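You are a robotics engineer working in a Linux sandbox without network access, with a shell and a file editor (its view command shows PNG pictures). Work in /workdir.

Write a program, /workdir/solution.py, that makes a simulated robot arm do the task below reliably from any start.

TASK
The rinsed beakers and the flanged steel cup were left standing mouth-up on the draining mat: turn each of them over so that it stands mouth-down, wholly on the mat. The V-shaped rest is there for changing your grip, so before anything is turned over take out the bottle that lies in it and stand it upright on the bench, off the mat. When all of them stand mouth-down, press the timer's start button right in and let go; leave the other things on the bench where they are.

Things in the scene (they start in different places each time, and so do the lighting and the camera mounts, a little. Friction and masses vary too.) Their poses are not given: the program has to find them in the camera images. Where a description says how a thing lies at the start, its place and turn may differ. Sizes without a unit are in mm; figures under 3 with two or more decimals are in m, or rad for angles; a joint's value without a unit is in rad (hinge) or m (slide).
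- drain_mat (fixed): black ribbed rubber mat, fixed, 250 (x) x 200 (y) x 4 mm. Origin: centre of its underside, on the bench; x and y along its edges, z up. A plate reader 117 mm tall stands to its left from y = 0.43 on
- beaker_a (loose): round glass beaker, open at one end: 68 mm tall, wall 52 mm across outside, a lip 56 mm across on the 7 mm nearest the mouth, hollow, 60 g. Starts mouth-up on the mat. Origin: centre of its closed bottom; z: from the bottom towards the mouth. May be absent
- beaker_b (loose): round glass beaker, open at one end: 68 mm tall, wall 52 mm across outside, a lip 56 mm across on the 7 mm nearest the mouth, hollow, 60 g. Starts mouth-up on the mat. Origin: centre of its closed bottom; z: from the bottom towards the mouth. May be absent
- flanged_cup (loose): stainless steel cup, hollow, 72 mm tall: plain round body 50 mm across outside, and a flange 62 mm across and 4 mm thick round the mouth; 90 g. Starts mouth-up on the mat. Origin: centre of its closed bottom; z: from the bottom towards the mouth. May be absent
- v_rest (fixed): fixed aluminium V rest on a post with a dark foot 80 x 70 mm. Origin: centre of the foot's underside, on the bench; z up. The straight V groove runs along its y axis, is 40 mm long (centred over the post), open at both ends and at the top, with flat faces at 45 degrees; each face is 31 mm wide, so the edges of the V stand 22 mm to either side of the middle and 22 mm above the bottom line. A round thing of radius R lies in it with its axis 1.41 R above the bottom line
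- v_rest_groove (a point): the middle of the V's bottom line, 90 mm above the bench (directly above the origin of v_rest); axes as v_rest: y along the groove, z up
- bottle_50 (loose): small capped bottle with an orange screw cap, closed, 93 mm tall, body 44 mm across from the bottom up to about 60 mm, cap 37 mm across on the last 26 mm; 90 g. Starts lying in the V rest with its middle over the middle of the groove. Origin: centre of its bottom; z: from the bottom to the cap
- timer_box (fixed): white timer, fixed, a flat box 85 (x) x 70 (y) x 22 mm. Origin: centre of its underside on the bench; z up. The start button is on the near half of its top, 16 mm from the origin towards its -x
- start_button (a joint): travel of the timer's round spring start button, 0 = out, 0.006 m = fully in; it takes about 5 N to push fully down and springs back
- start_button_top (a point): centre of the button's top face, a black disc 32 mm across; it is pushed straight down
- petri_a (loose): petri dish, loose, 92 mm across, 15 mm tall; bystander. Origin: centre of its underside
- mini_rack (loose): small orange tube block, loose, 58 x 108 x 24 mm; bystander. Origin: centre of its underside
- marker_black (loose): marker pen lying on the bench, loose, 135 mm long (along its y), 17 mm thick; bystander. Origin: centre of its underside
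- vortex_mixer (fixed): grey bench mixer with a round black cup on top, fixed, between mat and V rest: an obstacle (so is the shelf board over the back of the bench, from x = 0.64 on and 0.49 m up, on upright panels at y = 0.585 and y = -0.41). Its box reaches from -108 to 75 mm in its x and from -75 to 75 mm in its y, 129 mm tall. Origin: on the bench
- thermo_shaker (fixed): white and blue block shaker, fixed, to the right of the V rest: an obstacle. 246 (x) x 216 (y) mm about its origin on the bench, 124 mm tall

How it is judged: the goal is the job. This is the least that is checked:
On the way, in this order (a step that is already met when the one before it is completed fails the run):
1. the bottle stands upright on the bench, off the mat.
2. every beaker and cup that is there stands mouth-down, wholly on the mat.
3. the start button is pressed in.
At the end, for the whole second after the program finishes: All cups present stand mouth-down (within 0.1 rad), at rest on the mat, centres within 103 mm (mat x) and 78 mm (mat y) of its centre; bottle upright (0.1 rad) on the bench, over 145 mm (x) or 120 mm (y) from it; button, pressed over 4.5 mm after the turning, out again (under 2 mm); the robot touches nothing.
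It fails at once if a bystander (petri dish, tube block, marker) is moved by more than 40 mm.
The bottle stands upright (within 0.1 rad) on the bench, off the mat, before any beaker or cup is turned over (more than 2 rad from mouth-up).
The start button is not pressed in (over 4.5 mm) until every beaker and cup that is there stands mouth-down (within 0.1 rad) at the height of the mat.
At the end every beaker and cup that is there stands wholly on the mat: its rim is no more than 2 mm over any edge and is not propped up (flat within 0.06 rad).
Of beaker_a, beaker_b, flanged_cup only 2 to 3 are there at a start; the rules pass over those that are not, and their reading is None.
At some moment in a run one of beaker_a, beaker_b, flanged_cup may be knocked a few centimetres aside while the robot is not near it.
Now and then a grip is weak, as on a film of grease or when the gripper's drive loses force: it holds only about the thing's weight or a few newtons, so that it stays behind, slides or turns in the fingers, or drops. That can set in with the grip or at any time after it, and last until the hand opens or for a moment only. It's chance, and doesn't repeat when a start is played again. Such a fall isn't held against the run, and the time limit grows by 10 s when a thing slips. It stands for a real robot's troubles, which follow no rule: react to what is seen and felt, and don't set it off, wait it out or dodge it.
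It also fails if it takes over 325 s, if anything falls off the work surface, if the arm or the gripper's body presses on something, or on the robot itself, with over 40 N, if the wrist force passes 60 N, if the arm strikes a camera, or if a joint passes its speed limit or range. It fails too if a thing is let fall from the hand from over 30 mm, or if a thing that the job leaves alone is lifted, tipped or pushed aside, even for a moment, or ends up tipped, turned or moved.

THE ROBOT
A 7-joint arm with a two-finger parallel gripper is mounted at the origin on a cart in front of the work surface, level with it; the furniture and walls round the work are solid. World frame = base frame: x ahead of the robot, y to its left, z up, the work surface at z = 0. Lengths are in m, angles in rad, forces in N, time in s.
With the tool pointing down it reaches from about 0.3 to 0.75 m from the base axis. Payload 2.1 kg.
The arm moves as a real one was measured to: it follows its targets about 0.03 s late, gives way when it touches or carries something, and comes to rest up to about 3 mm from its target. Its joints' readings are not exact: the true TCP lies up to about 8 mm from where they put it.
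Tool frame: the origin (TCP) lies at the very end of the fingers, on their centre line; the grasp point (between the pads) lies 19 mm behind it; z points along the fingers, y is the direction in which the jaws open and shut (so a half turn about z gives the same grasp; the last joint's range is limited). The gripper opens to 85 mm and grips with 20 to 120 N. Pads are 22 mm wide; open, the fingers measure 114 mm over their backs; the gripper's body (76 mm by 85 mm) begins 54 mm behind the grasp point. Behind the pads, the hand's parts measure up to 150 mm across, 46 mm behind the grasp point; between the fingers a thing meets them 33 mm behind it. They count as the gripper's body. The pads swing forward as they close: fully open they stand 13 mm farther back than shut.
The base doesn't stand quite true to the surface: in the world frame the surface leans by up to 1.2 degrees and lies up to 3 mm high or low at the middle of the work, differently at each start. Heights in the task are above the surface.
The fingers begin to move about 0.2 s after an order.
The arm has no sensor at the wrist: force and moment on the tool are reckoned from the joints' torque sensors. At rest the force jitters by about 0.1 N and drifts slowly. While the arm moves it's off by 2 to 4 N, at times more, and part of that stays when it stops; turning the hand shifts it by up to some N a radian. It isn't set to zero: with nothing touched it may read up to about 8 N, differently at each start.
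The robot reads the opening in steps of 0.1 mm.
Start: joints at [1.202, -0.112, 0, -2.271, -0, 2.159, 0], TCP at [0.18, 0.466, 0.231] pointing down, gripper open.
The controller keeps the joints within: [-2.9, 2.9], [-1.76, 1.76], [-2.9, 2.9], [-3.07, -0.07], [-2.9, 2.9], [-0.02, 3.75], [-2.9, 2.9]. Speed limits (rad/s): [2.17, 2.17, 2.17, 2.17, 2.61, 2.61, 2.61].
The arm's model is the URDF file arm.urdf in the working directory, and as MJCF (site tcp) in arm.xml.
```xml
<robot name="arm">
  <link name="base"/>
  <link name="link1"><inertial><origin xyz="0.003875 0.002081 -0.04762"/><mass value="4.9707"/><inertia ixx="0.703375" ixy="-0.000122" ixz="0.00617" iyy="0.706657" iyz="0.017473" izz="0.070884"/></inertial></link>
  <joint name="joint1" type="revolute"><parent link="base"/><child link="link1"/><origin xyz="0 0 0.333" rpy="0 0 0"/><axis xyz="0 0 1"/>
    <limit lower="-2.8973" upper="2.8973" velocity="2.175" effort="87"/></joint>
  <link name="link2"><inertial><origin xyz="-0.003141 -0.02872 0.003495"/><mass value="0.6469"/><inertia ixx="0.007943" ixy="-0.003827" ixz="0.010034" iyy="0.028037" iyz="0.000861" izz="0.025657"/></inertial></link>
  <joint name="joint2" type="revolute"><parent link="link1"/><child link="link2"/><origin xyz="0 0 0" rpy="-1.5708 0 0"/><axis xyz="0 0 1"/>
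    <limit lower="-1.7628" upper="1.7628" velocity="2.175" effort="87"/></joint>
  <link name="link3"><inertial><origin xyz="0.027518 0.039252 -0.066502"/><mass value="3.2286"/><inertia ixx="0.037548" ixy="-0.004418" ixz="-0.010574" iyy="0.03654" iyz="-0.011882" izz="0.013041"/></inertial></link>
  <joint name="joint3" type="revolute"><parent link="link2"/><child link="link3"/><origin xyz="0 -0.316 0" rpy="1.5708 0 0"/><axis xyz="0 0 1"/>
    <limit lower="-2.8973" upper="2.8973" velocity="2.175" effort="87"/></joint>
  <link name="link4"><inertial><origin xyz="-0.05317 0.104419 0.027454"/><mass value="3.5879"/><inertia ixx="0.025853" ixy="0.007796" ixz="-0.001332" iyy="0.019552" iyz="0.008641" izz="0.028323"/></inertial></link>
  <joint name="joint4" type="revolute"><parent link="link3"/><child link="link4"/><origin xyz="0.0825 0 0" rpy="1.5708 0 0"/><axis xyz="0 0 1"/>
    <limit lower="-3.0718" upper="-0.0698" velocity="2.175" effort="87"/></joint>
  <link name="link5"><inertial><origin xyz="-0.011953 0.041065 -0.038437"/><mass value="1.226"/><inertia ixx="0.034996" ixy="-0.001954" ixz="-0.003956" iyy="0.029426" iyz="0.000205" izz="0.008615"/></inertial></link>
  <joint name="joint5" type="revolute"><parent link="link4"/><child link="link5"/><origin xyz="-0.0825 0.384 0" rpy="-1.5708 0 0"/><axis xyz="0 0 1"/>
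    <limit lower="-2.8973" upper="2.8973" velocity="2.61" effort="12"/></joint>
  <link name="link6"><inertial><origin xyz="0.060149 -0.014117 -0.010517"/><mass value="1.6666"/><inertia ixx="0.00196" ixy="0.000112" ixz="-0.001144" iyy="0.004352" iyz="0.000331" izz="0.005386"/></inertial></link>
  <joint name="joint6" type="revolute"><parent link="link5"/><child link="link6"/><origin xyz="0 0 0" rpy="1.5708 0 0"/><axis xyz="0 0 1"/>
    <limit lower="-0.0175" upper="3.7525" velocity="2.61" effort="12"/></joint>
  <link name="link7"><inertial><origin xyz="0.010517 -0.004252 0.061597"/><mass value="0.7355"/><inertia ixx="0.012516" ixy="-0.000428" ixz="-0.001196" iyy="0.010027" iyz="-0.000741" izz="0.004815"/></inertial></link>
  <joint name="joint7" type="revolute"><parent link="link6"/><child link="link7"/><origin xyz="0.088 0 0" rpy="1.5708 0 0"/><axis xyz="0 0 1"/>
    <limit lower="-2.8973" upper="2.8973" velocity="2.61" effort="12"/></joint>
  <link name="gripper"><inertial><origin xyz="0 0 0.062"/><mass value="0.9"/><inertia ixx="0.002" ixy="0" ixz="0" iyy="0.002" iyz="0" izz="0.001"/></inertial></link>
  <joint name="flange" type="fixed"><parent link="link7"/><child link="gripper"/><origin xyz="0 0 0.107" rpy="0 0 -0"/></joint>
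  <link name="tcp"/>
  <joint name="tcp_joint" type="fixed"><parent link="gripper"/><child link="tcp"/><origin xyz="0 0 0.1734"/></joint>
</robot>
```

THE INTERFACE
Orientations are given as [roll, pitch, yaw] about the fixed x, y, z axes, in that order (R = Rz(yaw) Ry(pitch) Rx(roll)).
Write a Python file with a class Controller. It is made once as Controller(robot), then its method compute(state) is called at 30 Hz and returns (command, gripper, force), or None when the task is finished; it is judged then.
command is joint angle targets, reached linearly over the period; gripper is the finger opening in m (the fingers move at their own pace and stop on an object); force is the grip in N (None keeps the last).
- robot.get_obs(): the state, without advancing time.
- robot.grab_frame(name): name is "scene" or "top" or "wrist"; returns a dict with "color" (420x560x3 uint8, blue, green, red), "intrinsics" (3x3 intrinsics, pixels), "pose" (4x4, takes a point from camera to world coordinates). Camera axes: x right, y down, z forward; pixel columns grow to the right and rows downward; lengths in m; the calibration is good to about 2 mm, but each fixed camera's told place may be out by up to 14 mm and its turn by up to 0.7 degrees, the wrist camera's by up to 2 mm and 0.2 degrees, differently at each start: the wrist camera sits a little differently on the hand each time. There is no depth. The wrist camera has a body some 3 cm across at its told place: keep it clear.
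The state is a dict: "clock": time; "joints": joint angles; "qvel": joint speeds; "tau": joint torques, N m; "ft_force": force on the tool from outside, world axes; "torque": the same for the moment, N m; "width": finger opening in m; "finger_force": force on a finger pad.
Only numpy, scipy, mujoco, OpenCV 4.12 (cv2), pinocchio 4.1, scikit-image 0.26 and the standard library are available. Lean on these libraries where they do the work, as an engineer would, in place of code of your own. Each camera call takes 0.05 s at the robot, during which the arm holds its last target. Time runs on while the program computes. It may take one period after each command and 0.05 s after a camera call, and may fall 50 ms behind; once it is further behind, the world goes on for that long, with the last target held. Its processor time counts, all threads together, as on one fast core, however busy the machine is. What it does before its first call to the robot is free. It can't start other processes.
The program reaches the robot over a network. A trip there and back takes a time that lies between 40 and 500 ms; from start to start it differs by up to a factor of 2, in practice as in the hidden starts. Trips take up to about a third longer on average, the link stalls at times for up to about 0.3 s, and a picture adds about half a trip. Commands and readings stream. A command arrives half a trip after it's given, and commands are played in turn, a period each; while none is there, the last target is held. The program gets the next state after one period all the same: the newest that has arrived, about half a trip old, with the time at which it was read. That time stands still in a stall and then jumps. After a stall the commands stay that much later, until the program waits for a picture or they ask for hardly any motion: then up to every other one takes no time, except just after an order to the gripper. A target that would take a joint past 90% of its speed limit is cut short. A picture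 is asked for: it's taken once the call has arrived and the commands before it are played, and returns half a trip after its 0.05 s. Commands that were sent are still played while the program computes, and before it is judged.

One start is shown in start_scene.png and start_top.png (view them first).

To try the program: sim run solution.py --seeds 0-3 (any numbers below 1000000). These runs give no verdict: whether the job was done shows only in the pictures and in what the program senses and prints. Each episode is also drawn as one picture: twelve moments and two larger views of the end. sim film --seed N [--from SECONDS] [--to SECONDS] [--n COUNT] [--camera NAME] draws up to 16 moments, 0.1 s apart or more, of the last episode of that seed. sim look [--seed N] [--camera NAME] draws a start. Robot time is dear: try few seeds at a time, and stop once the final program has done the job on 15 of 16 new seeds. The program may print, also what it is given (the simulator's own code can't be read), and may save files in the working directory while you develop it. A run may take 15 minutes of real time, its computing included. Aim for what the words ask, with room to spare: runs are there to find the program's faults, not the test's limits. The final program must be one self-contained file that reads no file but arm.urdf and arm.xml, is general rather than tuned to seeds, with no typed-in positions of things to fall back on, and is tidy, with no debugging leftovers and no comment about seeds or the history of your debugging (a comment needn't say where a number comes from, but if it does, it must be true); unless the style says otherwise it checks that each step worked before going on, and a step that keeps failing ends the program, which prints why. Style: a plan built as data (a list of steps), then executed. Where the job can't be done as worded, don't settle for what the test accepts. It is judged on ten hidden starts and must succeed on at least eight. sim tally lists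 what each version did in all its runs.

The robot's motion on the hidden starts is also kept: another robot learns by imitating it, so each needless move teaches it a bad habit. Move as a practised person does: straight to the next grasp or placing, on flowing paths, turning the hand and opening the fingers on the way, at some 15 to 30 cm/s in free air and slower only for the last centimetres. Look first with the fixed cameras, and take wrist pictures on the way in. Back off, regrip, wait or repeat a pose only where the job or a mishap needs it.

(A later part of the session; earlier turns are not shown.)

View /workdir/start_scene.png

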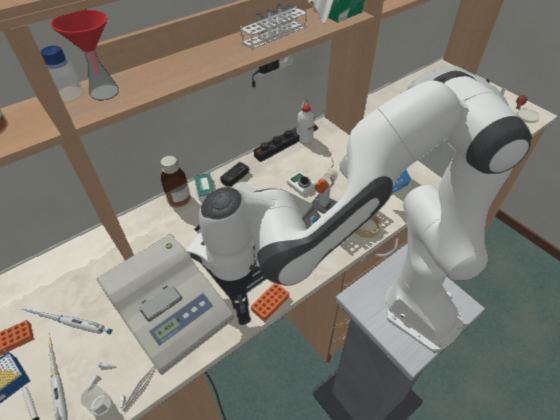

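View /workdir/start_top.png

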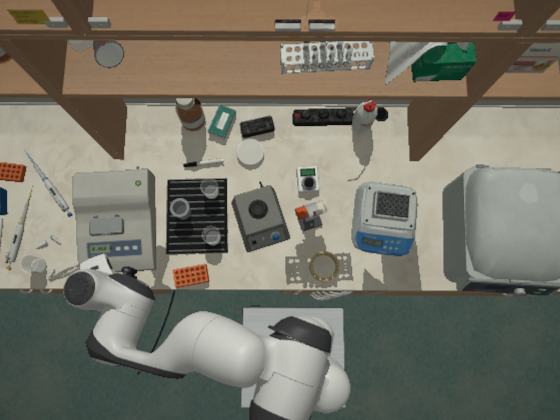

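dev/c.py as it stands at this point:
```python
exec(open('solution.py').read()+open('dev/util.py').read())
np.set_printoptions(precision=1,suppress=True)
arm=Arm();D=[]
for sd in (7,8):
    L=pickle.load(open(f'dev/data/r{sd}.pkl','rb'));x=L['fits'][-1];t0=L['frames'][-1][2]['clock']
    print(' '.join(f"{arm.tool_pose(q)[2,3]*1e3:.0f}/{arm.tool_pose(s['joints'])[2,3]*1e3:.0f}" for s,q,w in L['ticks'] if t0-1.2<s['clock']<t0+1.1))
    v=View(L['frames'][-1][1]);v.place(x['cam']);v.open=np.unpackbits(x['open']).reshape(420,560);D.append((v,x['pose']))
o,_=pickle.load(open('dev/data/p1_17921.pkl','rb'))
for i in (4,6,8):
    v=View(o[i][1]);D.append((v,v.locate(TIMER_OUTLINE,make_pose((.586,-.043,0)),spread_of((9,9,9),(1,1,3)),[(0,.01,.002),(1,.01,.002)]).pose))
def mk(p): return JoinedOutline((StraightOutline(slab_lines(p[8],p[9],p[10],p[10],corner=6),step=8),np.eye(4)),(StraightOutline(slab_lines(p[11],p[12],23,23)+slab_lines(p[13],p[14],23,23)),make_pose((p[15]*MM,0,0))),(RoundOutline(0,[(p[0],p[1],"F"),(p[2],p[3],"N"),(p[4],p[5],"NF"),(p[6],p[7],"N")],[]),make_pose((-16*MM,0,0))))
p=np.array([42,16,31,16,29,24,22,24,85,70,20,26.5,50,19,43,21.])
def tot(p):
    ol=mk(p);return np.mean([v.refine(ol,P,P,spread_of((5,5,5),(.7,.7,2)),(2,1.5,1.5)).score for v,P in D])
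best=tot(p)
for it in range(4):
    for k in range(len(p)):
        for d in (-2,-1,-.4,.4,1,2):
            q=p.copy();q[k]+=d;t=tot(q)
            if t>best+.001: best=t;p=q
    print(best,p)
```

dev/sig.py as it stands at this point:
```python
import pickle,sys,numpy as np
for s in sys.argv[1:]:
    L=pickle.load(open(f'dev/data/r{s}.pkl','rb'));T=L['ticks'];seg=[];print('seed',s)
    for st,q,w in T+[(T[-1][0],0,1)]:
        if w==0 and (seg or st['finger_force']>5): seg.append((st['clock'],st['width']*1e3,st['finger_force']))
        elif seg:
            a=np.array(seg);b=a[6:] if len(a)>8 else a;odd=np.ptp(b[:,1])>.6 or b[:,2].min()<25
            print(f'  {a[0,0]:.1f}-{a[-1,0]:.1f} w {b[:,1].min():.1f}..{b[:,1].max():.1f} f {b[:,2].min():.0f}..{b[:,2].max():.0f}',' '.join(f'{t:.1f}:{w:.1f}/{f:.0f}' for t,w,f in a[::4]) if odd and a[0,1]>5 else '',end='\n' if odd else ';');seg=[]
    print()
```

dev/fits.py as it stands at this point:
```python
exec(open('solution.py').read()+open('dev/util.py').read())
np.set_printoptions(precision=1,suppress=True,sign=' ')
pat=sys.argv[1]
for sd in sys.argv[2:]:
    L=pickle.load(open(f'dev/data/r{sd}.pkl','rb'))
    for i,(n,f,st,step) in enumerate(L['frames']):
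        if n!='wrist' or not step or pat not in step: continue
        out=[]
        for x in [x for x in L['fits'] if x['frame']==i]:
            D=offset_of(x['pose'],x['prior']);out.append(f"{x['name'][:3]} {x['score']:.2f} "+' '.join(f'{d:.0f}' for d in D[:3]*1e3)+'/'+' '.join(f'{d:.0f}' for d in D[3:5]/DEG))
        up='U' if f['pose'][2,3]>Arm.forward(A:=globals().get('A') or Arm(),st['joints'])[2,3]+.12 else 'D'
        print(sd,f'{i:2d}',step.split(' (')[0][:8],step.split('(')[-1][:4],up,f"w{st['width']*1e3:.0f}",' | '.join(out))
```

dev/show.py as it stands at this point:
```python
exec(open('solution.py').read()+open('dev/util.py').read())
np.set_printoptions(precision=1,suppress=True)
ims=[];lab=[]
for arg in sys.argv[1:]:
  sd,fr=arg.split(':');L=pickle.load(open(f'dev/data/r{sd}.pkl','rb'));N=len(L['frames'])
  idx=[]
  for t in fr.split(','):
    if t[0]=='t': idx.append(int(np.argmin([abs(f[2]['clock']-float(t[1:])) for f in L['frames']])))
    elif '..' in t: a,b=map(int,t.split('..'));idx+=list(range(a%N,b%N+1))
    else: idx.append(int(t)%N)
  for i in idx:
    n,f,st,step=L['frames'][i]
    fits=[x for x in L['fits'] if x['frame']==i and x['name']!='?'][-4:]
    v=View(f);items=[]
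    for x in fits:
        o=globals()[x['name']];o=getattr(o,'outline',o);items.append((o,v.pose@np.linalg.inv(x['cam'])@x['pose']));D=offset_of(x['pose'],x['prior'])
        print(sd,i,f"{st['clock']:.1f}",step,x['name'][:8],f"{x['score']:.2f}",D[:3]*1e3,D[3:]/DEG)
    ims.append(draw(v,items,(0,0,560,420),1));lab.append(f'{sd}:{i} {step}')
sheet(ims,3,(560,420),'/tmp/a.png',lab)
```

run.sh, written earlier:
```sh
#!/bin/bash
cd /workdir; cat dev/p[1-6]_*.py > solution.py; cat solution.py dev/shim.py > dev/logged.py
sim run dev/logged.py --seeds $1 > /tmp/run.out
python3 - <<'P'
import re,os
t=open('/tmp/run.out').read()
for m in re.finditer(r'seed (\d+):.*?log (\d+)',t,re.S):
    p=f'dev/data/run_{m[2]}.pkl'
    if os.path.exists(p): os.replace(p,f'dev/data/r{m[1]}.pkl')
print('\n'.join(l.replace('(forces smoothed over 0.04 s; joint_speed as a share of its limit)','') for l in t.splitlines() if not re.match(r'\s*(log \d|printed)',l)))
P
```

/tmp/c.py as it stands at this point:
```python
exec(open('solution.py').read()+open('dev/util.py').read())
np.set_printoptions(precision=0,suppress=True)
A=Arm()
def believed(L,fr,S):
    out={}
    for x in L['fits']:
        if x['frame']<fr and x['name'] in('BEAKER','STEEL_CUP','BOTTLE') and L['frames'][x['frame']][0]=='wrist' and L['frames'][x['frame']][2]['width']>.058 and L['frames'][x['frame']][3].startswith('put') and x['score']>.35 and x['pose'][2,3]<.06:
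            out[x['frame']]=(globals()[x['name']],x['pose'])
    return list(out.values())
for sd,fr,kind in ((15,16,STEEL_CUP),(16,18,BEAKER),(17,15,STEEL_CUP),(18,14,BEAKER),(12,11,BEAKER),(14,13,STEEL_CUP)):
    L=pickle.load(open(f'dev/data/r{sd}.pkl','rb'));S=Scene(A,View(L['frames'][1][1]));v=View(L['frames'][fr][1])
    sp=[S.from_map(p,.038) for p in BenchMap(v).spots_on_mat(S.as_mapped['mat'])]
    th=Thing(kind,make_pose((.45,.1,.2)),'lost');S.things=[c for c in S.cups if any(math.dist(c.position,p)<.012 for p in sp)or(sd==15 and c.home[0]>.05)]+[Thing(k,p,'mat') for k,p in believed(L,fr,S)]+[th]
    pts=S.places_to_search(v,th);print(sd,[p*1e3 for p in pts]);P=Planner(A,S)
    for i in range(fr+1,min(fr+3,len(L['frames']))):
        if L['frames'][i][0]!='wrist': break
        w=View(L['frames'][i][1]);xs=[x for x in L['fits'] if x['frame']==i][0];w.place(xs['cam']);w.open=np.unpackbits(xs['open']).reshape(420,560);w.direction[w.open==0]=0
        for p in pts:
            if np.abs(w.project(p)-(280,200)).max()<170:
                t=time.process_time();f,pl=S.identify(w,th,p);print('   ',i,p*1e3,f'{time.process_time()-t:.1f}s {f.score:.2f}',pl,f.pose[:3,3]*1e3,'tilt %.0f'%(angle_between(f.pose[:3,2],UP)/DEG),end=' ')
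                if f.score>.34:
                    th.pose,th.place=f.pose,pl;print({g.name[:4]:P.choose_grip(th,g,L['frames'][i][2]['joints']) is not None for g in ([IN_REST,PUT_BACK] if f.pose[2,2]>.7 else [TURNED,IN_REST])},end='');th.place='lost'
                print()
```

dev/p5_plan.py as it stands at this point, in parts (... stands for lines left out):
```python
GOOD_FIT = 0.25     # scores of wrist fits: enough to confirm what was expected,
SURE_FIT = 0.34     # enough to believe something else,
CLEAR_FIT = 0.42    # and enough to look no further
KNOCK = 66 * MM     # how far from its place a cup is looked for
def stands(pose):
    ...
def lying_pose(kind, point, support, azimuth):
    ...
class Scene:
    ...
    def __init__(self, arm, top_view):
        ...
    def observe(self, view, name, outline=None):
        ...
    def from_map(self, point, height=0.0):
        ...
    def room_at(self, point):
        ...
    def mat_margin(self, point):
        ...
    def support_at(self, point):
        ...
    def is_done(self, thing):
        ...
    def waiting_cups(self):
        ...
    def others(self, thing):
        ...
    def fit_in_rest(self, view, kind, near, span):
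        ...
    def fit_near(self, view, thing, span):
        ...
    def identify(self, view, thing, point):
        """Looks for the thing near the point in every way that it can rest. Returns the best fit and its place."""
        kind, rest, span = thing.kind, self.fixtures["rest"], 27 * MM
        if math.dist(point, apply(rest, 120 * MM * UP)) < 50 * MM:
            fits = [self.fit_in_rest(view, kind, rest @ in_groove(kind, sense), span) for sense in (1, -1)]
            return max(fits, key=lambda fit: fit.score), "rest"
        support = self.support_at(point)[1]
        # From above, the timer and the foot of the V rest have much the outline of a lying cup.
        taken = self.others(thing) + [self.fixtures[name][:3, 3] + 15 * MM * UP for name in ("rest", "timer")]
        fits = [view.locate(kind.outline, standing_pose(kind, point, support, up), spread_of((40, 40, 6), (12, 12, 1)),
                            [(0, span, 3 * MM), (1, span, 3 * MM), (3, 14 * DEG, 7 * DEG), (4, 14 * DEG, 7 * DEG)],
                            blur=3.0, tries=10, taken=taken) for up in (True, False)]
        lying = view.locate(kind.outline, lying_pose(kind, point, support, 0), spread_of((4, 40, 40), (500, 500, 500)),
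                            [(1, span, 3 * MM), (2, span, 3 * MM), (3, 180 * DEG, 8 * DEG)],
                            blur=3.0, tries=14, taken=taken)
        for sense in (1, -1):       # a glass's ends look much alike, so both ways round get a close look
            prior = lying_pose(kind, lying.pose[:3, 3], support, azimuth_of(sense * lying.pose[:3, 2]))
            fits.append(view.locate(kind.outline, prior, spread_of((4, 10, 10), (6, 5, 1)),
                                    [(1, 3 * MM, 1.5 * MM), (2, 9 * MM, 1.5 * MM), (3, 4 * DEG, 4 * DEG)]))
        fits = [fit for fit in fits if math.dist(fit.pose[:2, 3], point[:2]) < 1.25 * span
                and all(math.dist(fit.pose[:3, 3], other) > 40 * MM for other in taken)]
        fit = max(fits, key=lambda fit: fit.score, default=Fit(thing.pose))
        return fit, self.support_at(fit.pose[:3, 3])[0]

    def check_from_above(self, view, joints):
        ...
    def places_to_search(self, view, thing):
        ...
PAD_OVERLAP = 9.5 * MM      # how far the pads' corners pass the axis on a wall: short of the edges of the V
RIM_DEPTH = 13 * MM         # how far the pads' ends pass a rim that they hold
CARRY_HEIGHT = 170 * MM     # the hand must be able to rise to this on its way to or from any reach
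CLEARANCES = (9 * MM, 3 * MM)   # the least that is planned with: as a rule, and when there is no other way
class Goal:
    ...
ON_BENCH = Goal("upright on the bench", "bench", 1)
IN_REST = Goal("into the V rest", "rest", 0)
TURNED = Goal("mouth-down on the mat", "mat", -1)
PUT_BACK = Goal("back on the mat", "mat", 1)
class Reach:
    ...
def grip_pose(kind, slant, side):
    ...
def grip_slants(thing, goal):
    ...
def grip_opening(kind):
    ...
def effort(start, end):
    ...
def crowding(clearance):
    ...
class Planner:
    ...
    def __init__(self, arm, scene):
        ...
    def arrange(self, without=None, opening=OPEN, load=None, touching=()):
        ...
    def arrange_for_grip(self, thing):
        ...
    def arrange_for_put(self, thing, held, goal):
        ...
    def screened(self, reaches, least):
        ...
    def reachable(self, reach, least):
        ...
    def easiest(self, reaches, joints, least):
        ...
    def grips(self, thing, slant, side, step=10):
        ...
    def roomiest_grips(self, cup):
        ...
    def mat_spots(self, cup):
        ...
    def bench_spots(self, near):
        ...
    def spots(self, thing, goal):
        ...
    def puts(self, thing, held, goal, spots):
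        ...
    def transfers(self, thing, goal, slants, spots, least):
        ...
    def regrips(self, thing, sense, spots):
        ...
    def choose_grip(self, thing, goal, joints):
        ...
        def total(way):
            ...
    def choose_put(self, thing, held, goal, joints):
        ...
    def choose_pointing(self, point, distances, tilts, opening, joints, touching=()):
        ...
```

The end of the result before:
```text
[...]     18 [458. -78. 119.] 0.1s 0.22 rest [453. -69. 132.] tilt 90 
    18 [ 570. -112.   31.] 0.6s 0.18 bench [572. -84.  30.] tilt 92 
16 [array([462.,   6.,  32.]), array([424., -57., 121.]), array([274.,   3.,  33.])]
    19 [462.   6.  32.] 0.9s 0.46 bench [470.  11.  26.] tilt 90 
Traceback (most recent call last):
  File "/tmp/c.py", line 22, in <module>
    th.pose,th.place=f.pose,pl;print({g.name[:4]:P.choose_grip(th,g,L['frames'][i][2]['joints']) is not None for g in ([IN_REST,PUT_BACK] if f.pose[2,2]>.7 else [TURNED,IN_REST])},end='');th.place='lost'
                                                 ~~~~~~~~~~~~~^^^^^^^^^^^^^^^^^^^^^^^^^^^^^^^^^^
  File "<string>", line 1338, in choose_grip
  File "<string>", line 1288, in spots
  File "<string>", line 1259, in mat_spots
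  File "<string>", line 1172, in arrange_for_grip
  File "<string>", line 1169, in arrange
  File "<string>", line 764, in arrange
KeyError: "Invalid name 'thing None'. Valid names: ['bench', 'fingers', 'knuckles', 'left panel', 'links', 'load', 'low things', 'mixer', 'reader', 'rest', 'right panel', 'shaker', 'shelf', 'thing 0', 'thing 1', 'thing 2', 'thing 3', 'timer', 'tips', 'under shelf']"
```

```bash
cd /workdir && python3 - <<'P'
s=open('/tmp/c.py').read()
s=s.replace("    pts=S.places","    T=[]\n    for t in S.things[::-1]:\n        if t.place=='lost' or all(math.dist(t.position,u.position)>.05 for u in T): T.append(t)\n    S.things=T[:4];S.cups=[t for t in S.things if t.kind is not BOTTLE]\n    pts=S.places").replace("x['score']>.35","x['score']>.3")
open('/tmp/c.py','w').write(s)
P
python3 /tmp/c.py
```

```text
15 [array([458., -78., 119.]), array([581., 256.,  33.]), array([532., 325.,  33.]), array([ 570., -112.,   31.])]
    17 [458. -78. 119.] 0.1s 0.24 rest [457. -79. 132.] tilt 90 
    17 [ 570. -112.   31.] 0.6s 0.15 bench [ 539. -117.   35.] tilt 20 
    18 [458. -78. 119.] 0.1s 0.22 rest [453. -69. 132.] tilt 90 
    18 [ 570. -112.   31.] 0.8s 0.18 bench [572. -84.  30.] tilt 92 
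16 [array([462.,   6.,  32.]), array([424., -57., 121.]), array([274.,   3.,  33.])]
    19 [462.   6.  32.] 1.5s 0.46 bench [470.  11.  26.] tilt 90 {'mout': False, 'into': False}
    19 [424. -57. 121.] 0.1s 0.15 rest [424. -42. 125.] tilt 90 
17 [array([427.,  20.,  32.]), array([454., -44., 120.]), array([271.,  22.,  33.])]
    16 [427.  20.  32.] 0.7s 0.62 bench [446.   1.  37.] tilt 11 {'into': False, 'back': True}
    16 [454. -44. 120.] 0.1s 0.19 rest [458. -41. 133.] tilt 90 
    17 [427.  20.  32.] 0.6s 0.54 bench [446.   0.  38.] tilt 11 {'into': False, 'back': True}
    17 [454. -44. 120.] 0.1s 0.21 rest [449. -13. 132.] tilt 90 
18 [array([496.,  35.,  32.]), array([494., -33., 120.]), array([643., -72.,  32.])]
    15 [496.  35.  32.] 0.9s 0.37 bench [503.  10.  36.] tilt 25 {'into': False, 'back': False}
    15 [494. -33. 120.] 0.1s 0.12 rest [487. -37. 125.] tilt 90 
12 [array([423., -71., 120.]), array([585., -76.,  33.]), array([262., 320.,  32.]), array([341., 406.,  32.]), array([306., 406.,  32.])]
    12 [262. 320.  32.] 0.9s 0.27 bench [242. 307.  26.] tilt 90 
    12 [306. 406.  32.] 0.9s 0.18 mat [335. 406.  34.] tilt 177 
    13 [341. 406.  32.] 1.1s 0.30 mat [358. 387.  29.] tilt 98 
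    13 [306. 406.  32.] 1.5s 0.18 mat [328. 405.  34.] tilt 156 
14 [array([ 536., -105.,  120.]), array([663., -31.,  32.])]
    14 [ 536. -105.  120.] 0.1s 0.31 rest [ 536. -135.  133.] tilt 89 
    14 [663. -31.  32.] 0.8s 0.15 bench [686. -46.  31.] tilt 91
```

```bash
cd /workdir && sed -i 's/kind, rest, span = thing.kind, self.fixtures\["rest"\], 27 \* MM/kind, rest, span = thing.kind, self.fixtures["rest"], 33 * MM/; s/rest @ in_groove(kind, sense), span) for sense/rest @ in_groove(kind, sense), 25 * MM) for sense/' dev/p5_plan.py && dev/run.sh 15,17,19
```

```text
seed 15: ran (88.83 s, 4.33 s of it while the program computed)
  peaks : {'wrist_N': 12.65, 'joint_speed': 0.75}
    31.9 INJECT 3 1.2 [487. 322. 202.]
    32.4 put steel cup (into the V rest): it has been felt to slip in the fingers
    33.0 put steel cup (into the V rest): it has dropped from the fingers
    37.4 pick steel cup (mouth-down on the mat): there is no free grip on it
    44.5 A beaker is no longer where it stood.
    60.4 put beaker (into the V rest): it has moved in the fingers
    64.8 put beaker (into the V rest): it had to be put back on the mat instead
    87.2 Done: the bottle is upright, the cups are mouth-down on the mat and the button was pressed.
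    touch T+0.7 T+0.1 T-0.5 T+0.9 T-1.1 T-0.1 T-0.4 T-3.0 T-6.1
seed 17: ran (41.96 s, 2.83 s of it while the program computed)
  peaks : {'wrist_N': 10.91, 'joint_speed': 0.68}
    30.5 INJECT 3 2.2 [424. -41. 178.]
    31.2 put steel cup (into the V rest): it has moved in the fingers
    32.0 put steel cup (into the V rest): it has dropped from the fingers
    39.3 pick steel cup (mouth-down on the mat): there is no free grip on it
    39.3 pick steel cup (into the V rest): there is no free grip on it
    39.3 pick steel cup (into the V rest): there is no free grip on it
    39.3 pick steel cup (into the V rest): there is no free grip on it
    39.3 Stopped: pick steel cup (into the V rest) has failed 5 times, the last time because there is no free grip on it
    touch T-1.4 T+0.2 T-1.3
seed 19: ran (134.7 s, 9.67 s of it while the program computed)
  peaks : {'wrist_N': 10.6, 'joint_speed': 0.69}
    21.8 A steel cup is no longer where it stood.
    33.2 put steel cup (into the V rest): it has moved in the fingers
    35.7 put steel cup (into the V rest): it has moved in the fingers
    40.5 put steel cup (into the V rest): it had to be put back on the mat instead
    46.3 INJECT 4 2.0 [481.  40. 209.]
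    46.8 put beaker (into the V rest): it has been felt to slip in the fingers
    52.5 pick beaker (mouth-down on the mat): it is not resting where and how it was expected to
    67.7 put steel cup (into the V rest): it has moved in the fingers
    71.7 put steel cup (into the V rest): it is not resting where and how it was expected to
    75.1 pick steel cup (mouth-down on the mat): it is not resting where and how it was expected to
    75.1 pick steel cup (mouth-down on the mat): there is no free grip on it
    78.2 pick steel cup (into the V rest): it is not resting where and how it was expected to
    80.8 pick steel cup (into the V rest): it is not resting where and how it was expected to
    90.4 put steel cup (into the V rest): it has been felt to slip in the fingers
    92.2 put steel cup (into the V rest): it had to be put back on the mat instead
    122.1 put beaker (mouth-down on the mat): it has been felt to slip in the fingers
    133.0 Done: the bottle is upright, the cups are mouth-down on the mat and the button was pressed.
    touch T+3.3 T+0.3 T-2.6 T+2.2 n-3.6 T+6.1 T-0.1 n-3.5 T+1.4 T+0.2 T-1.0 T-1.0 T-5.5
seed 15 drawn, picture: /workdir/pics/film_49_15.png
seed 17 drawn, picture: /workdir/pics/film_49_17.png
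seed 19 drawn, picture: /workdir/pics/film_49_19.png
3 run
```

```bash
cd /workdir && python3 dev/sig.py 19 | cut -c1-420; python3 dev/fits.py steel 19 | cut -c1-230;python3 dev/fits.py beak 15 | tail -12| cut -c1-200; python3 dev/show.py 19:t31,t33.3,t35.8,t38,t40.5,t64.5,t67.8,t71,t75 >/dev/null
```

View /tmp/a.png

```text
seed 19
  4.8-8.9 w 36.0..36.0 f 36..37 ;  13.7-18.1 w 51.6..51.6 f 36..37 ;  22.2-26.6 w 49.8..49.8 f 37..37 ;  30.2-40.1 w 61.5..61.5 f 38..39 ;  44.2-46.3 w 51.6..51.6 f 36..37 ;  64.9-71.3 w 61.4..61.4 f 38..39 ;  84.4-86.7 w 60.5..60.6 f 38..38 ;  90.0-91.8 w 59.5..60.4 f 2..47 90.0:59.9/38 90.1:59.9/38 90.2:60.0/17 90.4:60.4/3 90.9:60.3/3 91.0:60.3/3 91.2:60.3/3 91.3:60.3/3 91.5:60.3/4 91.6:60.4/3 91.7:60.4/3
  94.9-99.6 w 59.7..59.7 f 39..40 ;  103.8-108.5 w 59.7..59.7 f 40..41 ;  112.9-117.0 w 52.2..52.2 f 36..37 ;  121.4-127.0 w 49.5..50.3 f 6..41 121.4:49.5/41 121.5:49.5/39 121.6:49.5/39 121.8:49.5/39 121.9:49.8/29 122.0:49.5/40 122.6:49.5/40 122.8:49.5/40 122.9:49.5/40 123.0:49.5/40 123.2:49.5/40 123.3:49.5/40 123.4:49.5/40 123.5:49.5/40 123.7:49.5/40 123.8:49.5/40 123.9:49.5/40 124.0:49.5/40 124.2:49.5/40 124.3:49.5
  132.3-133.0 w 0.0..0.0 f 0..3 

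19 12 pick ste into U w78 MAT 0.40 1 1 1/0 -0 | STE 0.57 -0 -1 -1/0 -0
19 13 put stee into D w62 STE 0.39 -0 0 2/0 0 | STE 0.46 12 1 5/0 -23
19 14 put stee into U w62 STE 0.35 -1 -0 -2/-0 -1 | STE 0.50 -14 -0 3/-0 26
19 15 put stee into U w62 STE 0.44 -0 -0 0/0 0 | MAT 0.00 0 3 5/0 0
19 16 put stee into U w78 MAT 0.22 -0 0 -0/0 -0 | STE 0.50 -1 -5 -1/0 -0
19 24 pick ste into U w78 MAT 0.40 0 0 1/-0 -0 | STE 0.60 0 -0 -1/0 -0
19 25 put stee into D w61 STE 0.40 -0 0 1/-0 -0 | STE 0.48 12 1 4/-0 -23
19 26 put stee into U w61 STE 0.45 -0 0 -0/0 0 | MAT 0.52 0 0 1/0 -0
19 27 put stee into U w78 MAT 0.50 -0 -0 0/0 -0 | STE 0.10 -5 3 -0/-0 0 | STE 0.30 -27 -29 2/-2 8 | STE 0.33 -24 27 -2/-9 -2 | STE 0.43 1 25 -29/178 -21 | STE 0.40 1 -0 -3/-3 -3 | STE 0.53 -0 0 0/-3 4
19 28 pick ste mout D w78 MAT 0.48 0 -0 -0/0 -0 | STE 0.25 -0 -3 16/9 -1 | STE 0.24 0 -4 16/9 -1 | STE 0.17 1 1 -2/9 0 | STE 0.30 20 26 -3/-10 18 | STE 0.32 16 4 1/3 -16 | STE 0.47 -0 12 -27/90 0 | STE 0.47 -0 -0 -2/-2 -0 | STE 0.
19 29 pick ste into U w78 MAT 0.65 -0 1 -0/0 -0 | STE 0.26 -0 11 5/-0 0 | STE 0.26 0 18 1/-0 -0 | STE 0.25 0 2 -8/-1 -0 | STE 0.13 27 -15 -1/-0 -20 | STE 0.21 18 18 2/-8 -1 | STE 0.40 -2 -24 33/0 1 | STE 0.40 -2 0 -0/-3 1 | STE 0.
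19 30 pick ste into U w78 MAT 0.58 -0 0 0/0 0 | STE 0.22 1 -3 -4/1 -0 | STE 0.26 -2 -1 -23/1 -6 | STE 0.20 2 10 7/-0 -0 | STE 0.49 2 -40 -1/4 -2 | STE 0.36 -4 34 -1/11 -9 | STE 0.26 -1 -29 6/174 -13 | STE 0.25 -1 -0 -0/-3 -0 | STE
19 31 pick ste back U w78 MAT 0.52 -0 0 -0/-0 0 | STE 0.61 0 1 -1/-0 -0 | STE 0.42 0 0 0/-0 0
19 32 put stee back U w60 STE 0.45 1 0 -0/0 0 | MAT 0.42 -0 0 -0/0 0
19 33 put stee back U w78 MAT 0.36 -0 0 0/0 0 | STE 0.50 2 -4 -2/0 -1 | STE 0.41 -1 3 1/-0 0
19 34 pick ste into U w78 MAT 0.32 0 -0 0/-0 0 | STE 0.60 2 -1 -1/0 1 | STE 0.30 4 6 1/-0 0
19 35 put stee into U w60 STE 0.33 -1 3 -5/0 -2 | STE 0.37 10 1 4/-1 -23
19 36 put stee into U w78 MAT 0.18 -0 0 -0/0 0 | STE 0.52 1 1 1/0 -1 | STE 0.48 1 0 1/0 -0
19 37 pick ste into U w78 MAT 0.31 0 0 0/0 0 | STE 0.58 1 0 -0/-0 1 | STE 0.29 0 0 1/0 -0
19 38 put stee into D w60 STE 0.40 -1 0 1/0 -0 | STE 0.41 -3 0 3/-0 4 | RES 0.54 -1 -0 -0/0 -0
19 40 pick ste mout U w78 RES 0.28 0 0 0/0 0 | STE 0.65 0 -0 3/-0 0 | STE 0.35 -0 -1 -2/0 1
19 42 put stee mout D w60 STE 0.61 -0 0 0/-0 0 | MAT 0.50 -0 -0 1/-0 0
19 43 put stee mout D w78 MAT 0.38 -0 -0 0/-0 0 | STE 0.68 -1 -0 -0/-0 0 | STE 0.41 0 -1 1/-0 -0
15  8 pick bea mout U w72 RES 0.42 -1 -8 -0/-1 -1 | BEA 0.43 0 -1 2/-0 2
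15 10 put beak mout D w49 BEA 0.45 -1 1 -0/-0 -0 | MAT 0.43 -0 -0 0/0 -0
15 11 put beak mout D w72 MAT 0.46 0 0 -0/-0 -0 | BEA 0.49 1 0 1/0 -0
15 24 pick bea into D w72 MAT 0.41 1 0 0/0 0 | BEA 0.55 -2 -2 0/0 -1
15 25 put beak into U w52 BEA 0.23 -8 -2 9/-1 4 | BEA 0.42 -13 -2 1/-2 19
15 26 put beak into D w52 BEA 0.51 -0 0 -0/-0 0 | MAT 0.41 0 0 1/0 -0
15 27 put beak into D w72 MAT 0.42 -0 -0 -0/0 0 | BEA 0.53 -0 0 0/0 -0
15 28 pick bea into U w72 MAT 0.48 0 1 0/0 0 | BEA 0.53 -0 -1 0/0 -0
15 29 put beak into D w52 BEA 0.33 0 0 -3/-0 -0 | BEA 0.36 0 0 -3/0 -0 | RES 0.49 -1 0 -1/-0 -0
15 31 pick bea mout U w72 RES 0.43 -0 -1 -0/-0 0 | BEA 0.48 1 -0 3/-0 0
15 33 put beak mout D w49 BEA 0.38 2 1 4/0 -0 | BEA 0.37 2 1 5/-0 3 | MAT 0.36 -0 0 1/0 -0
15 34 put beak mout D w72 MAT 0.35 -0 -0 -0/0 -0 | BEA 0.51 -2 3 -0/0 -0
```

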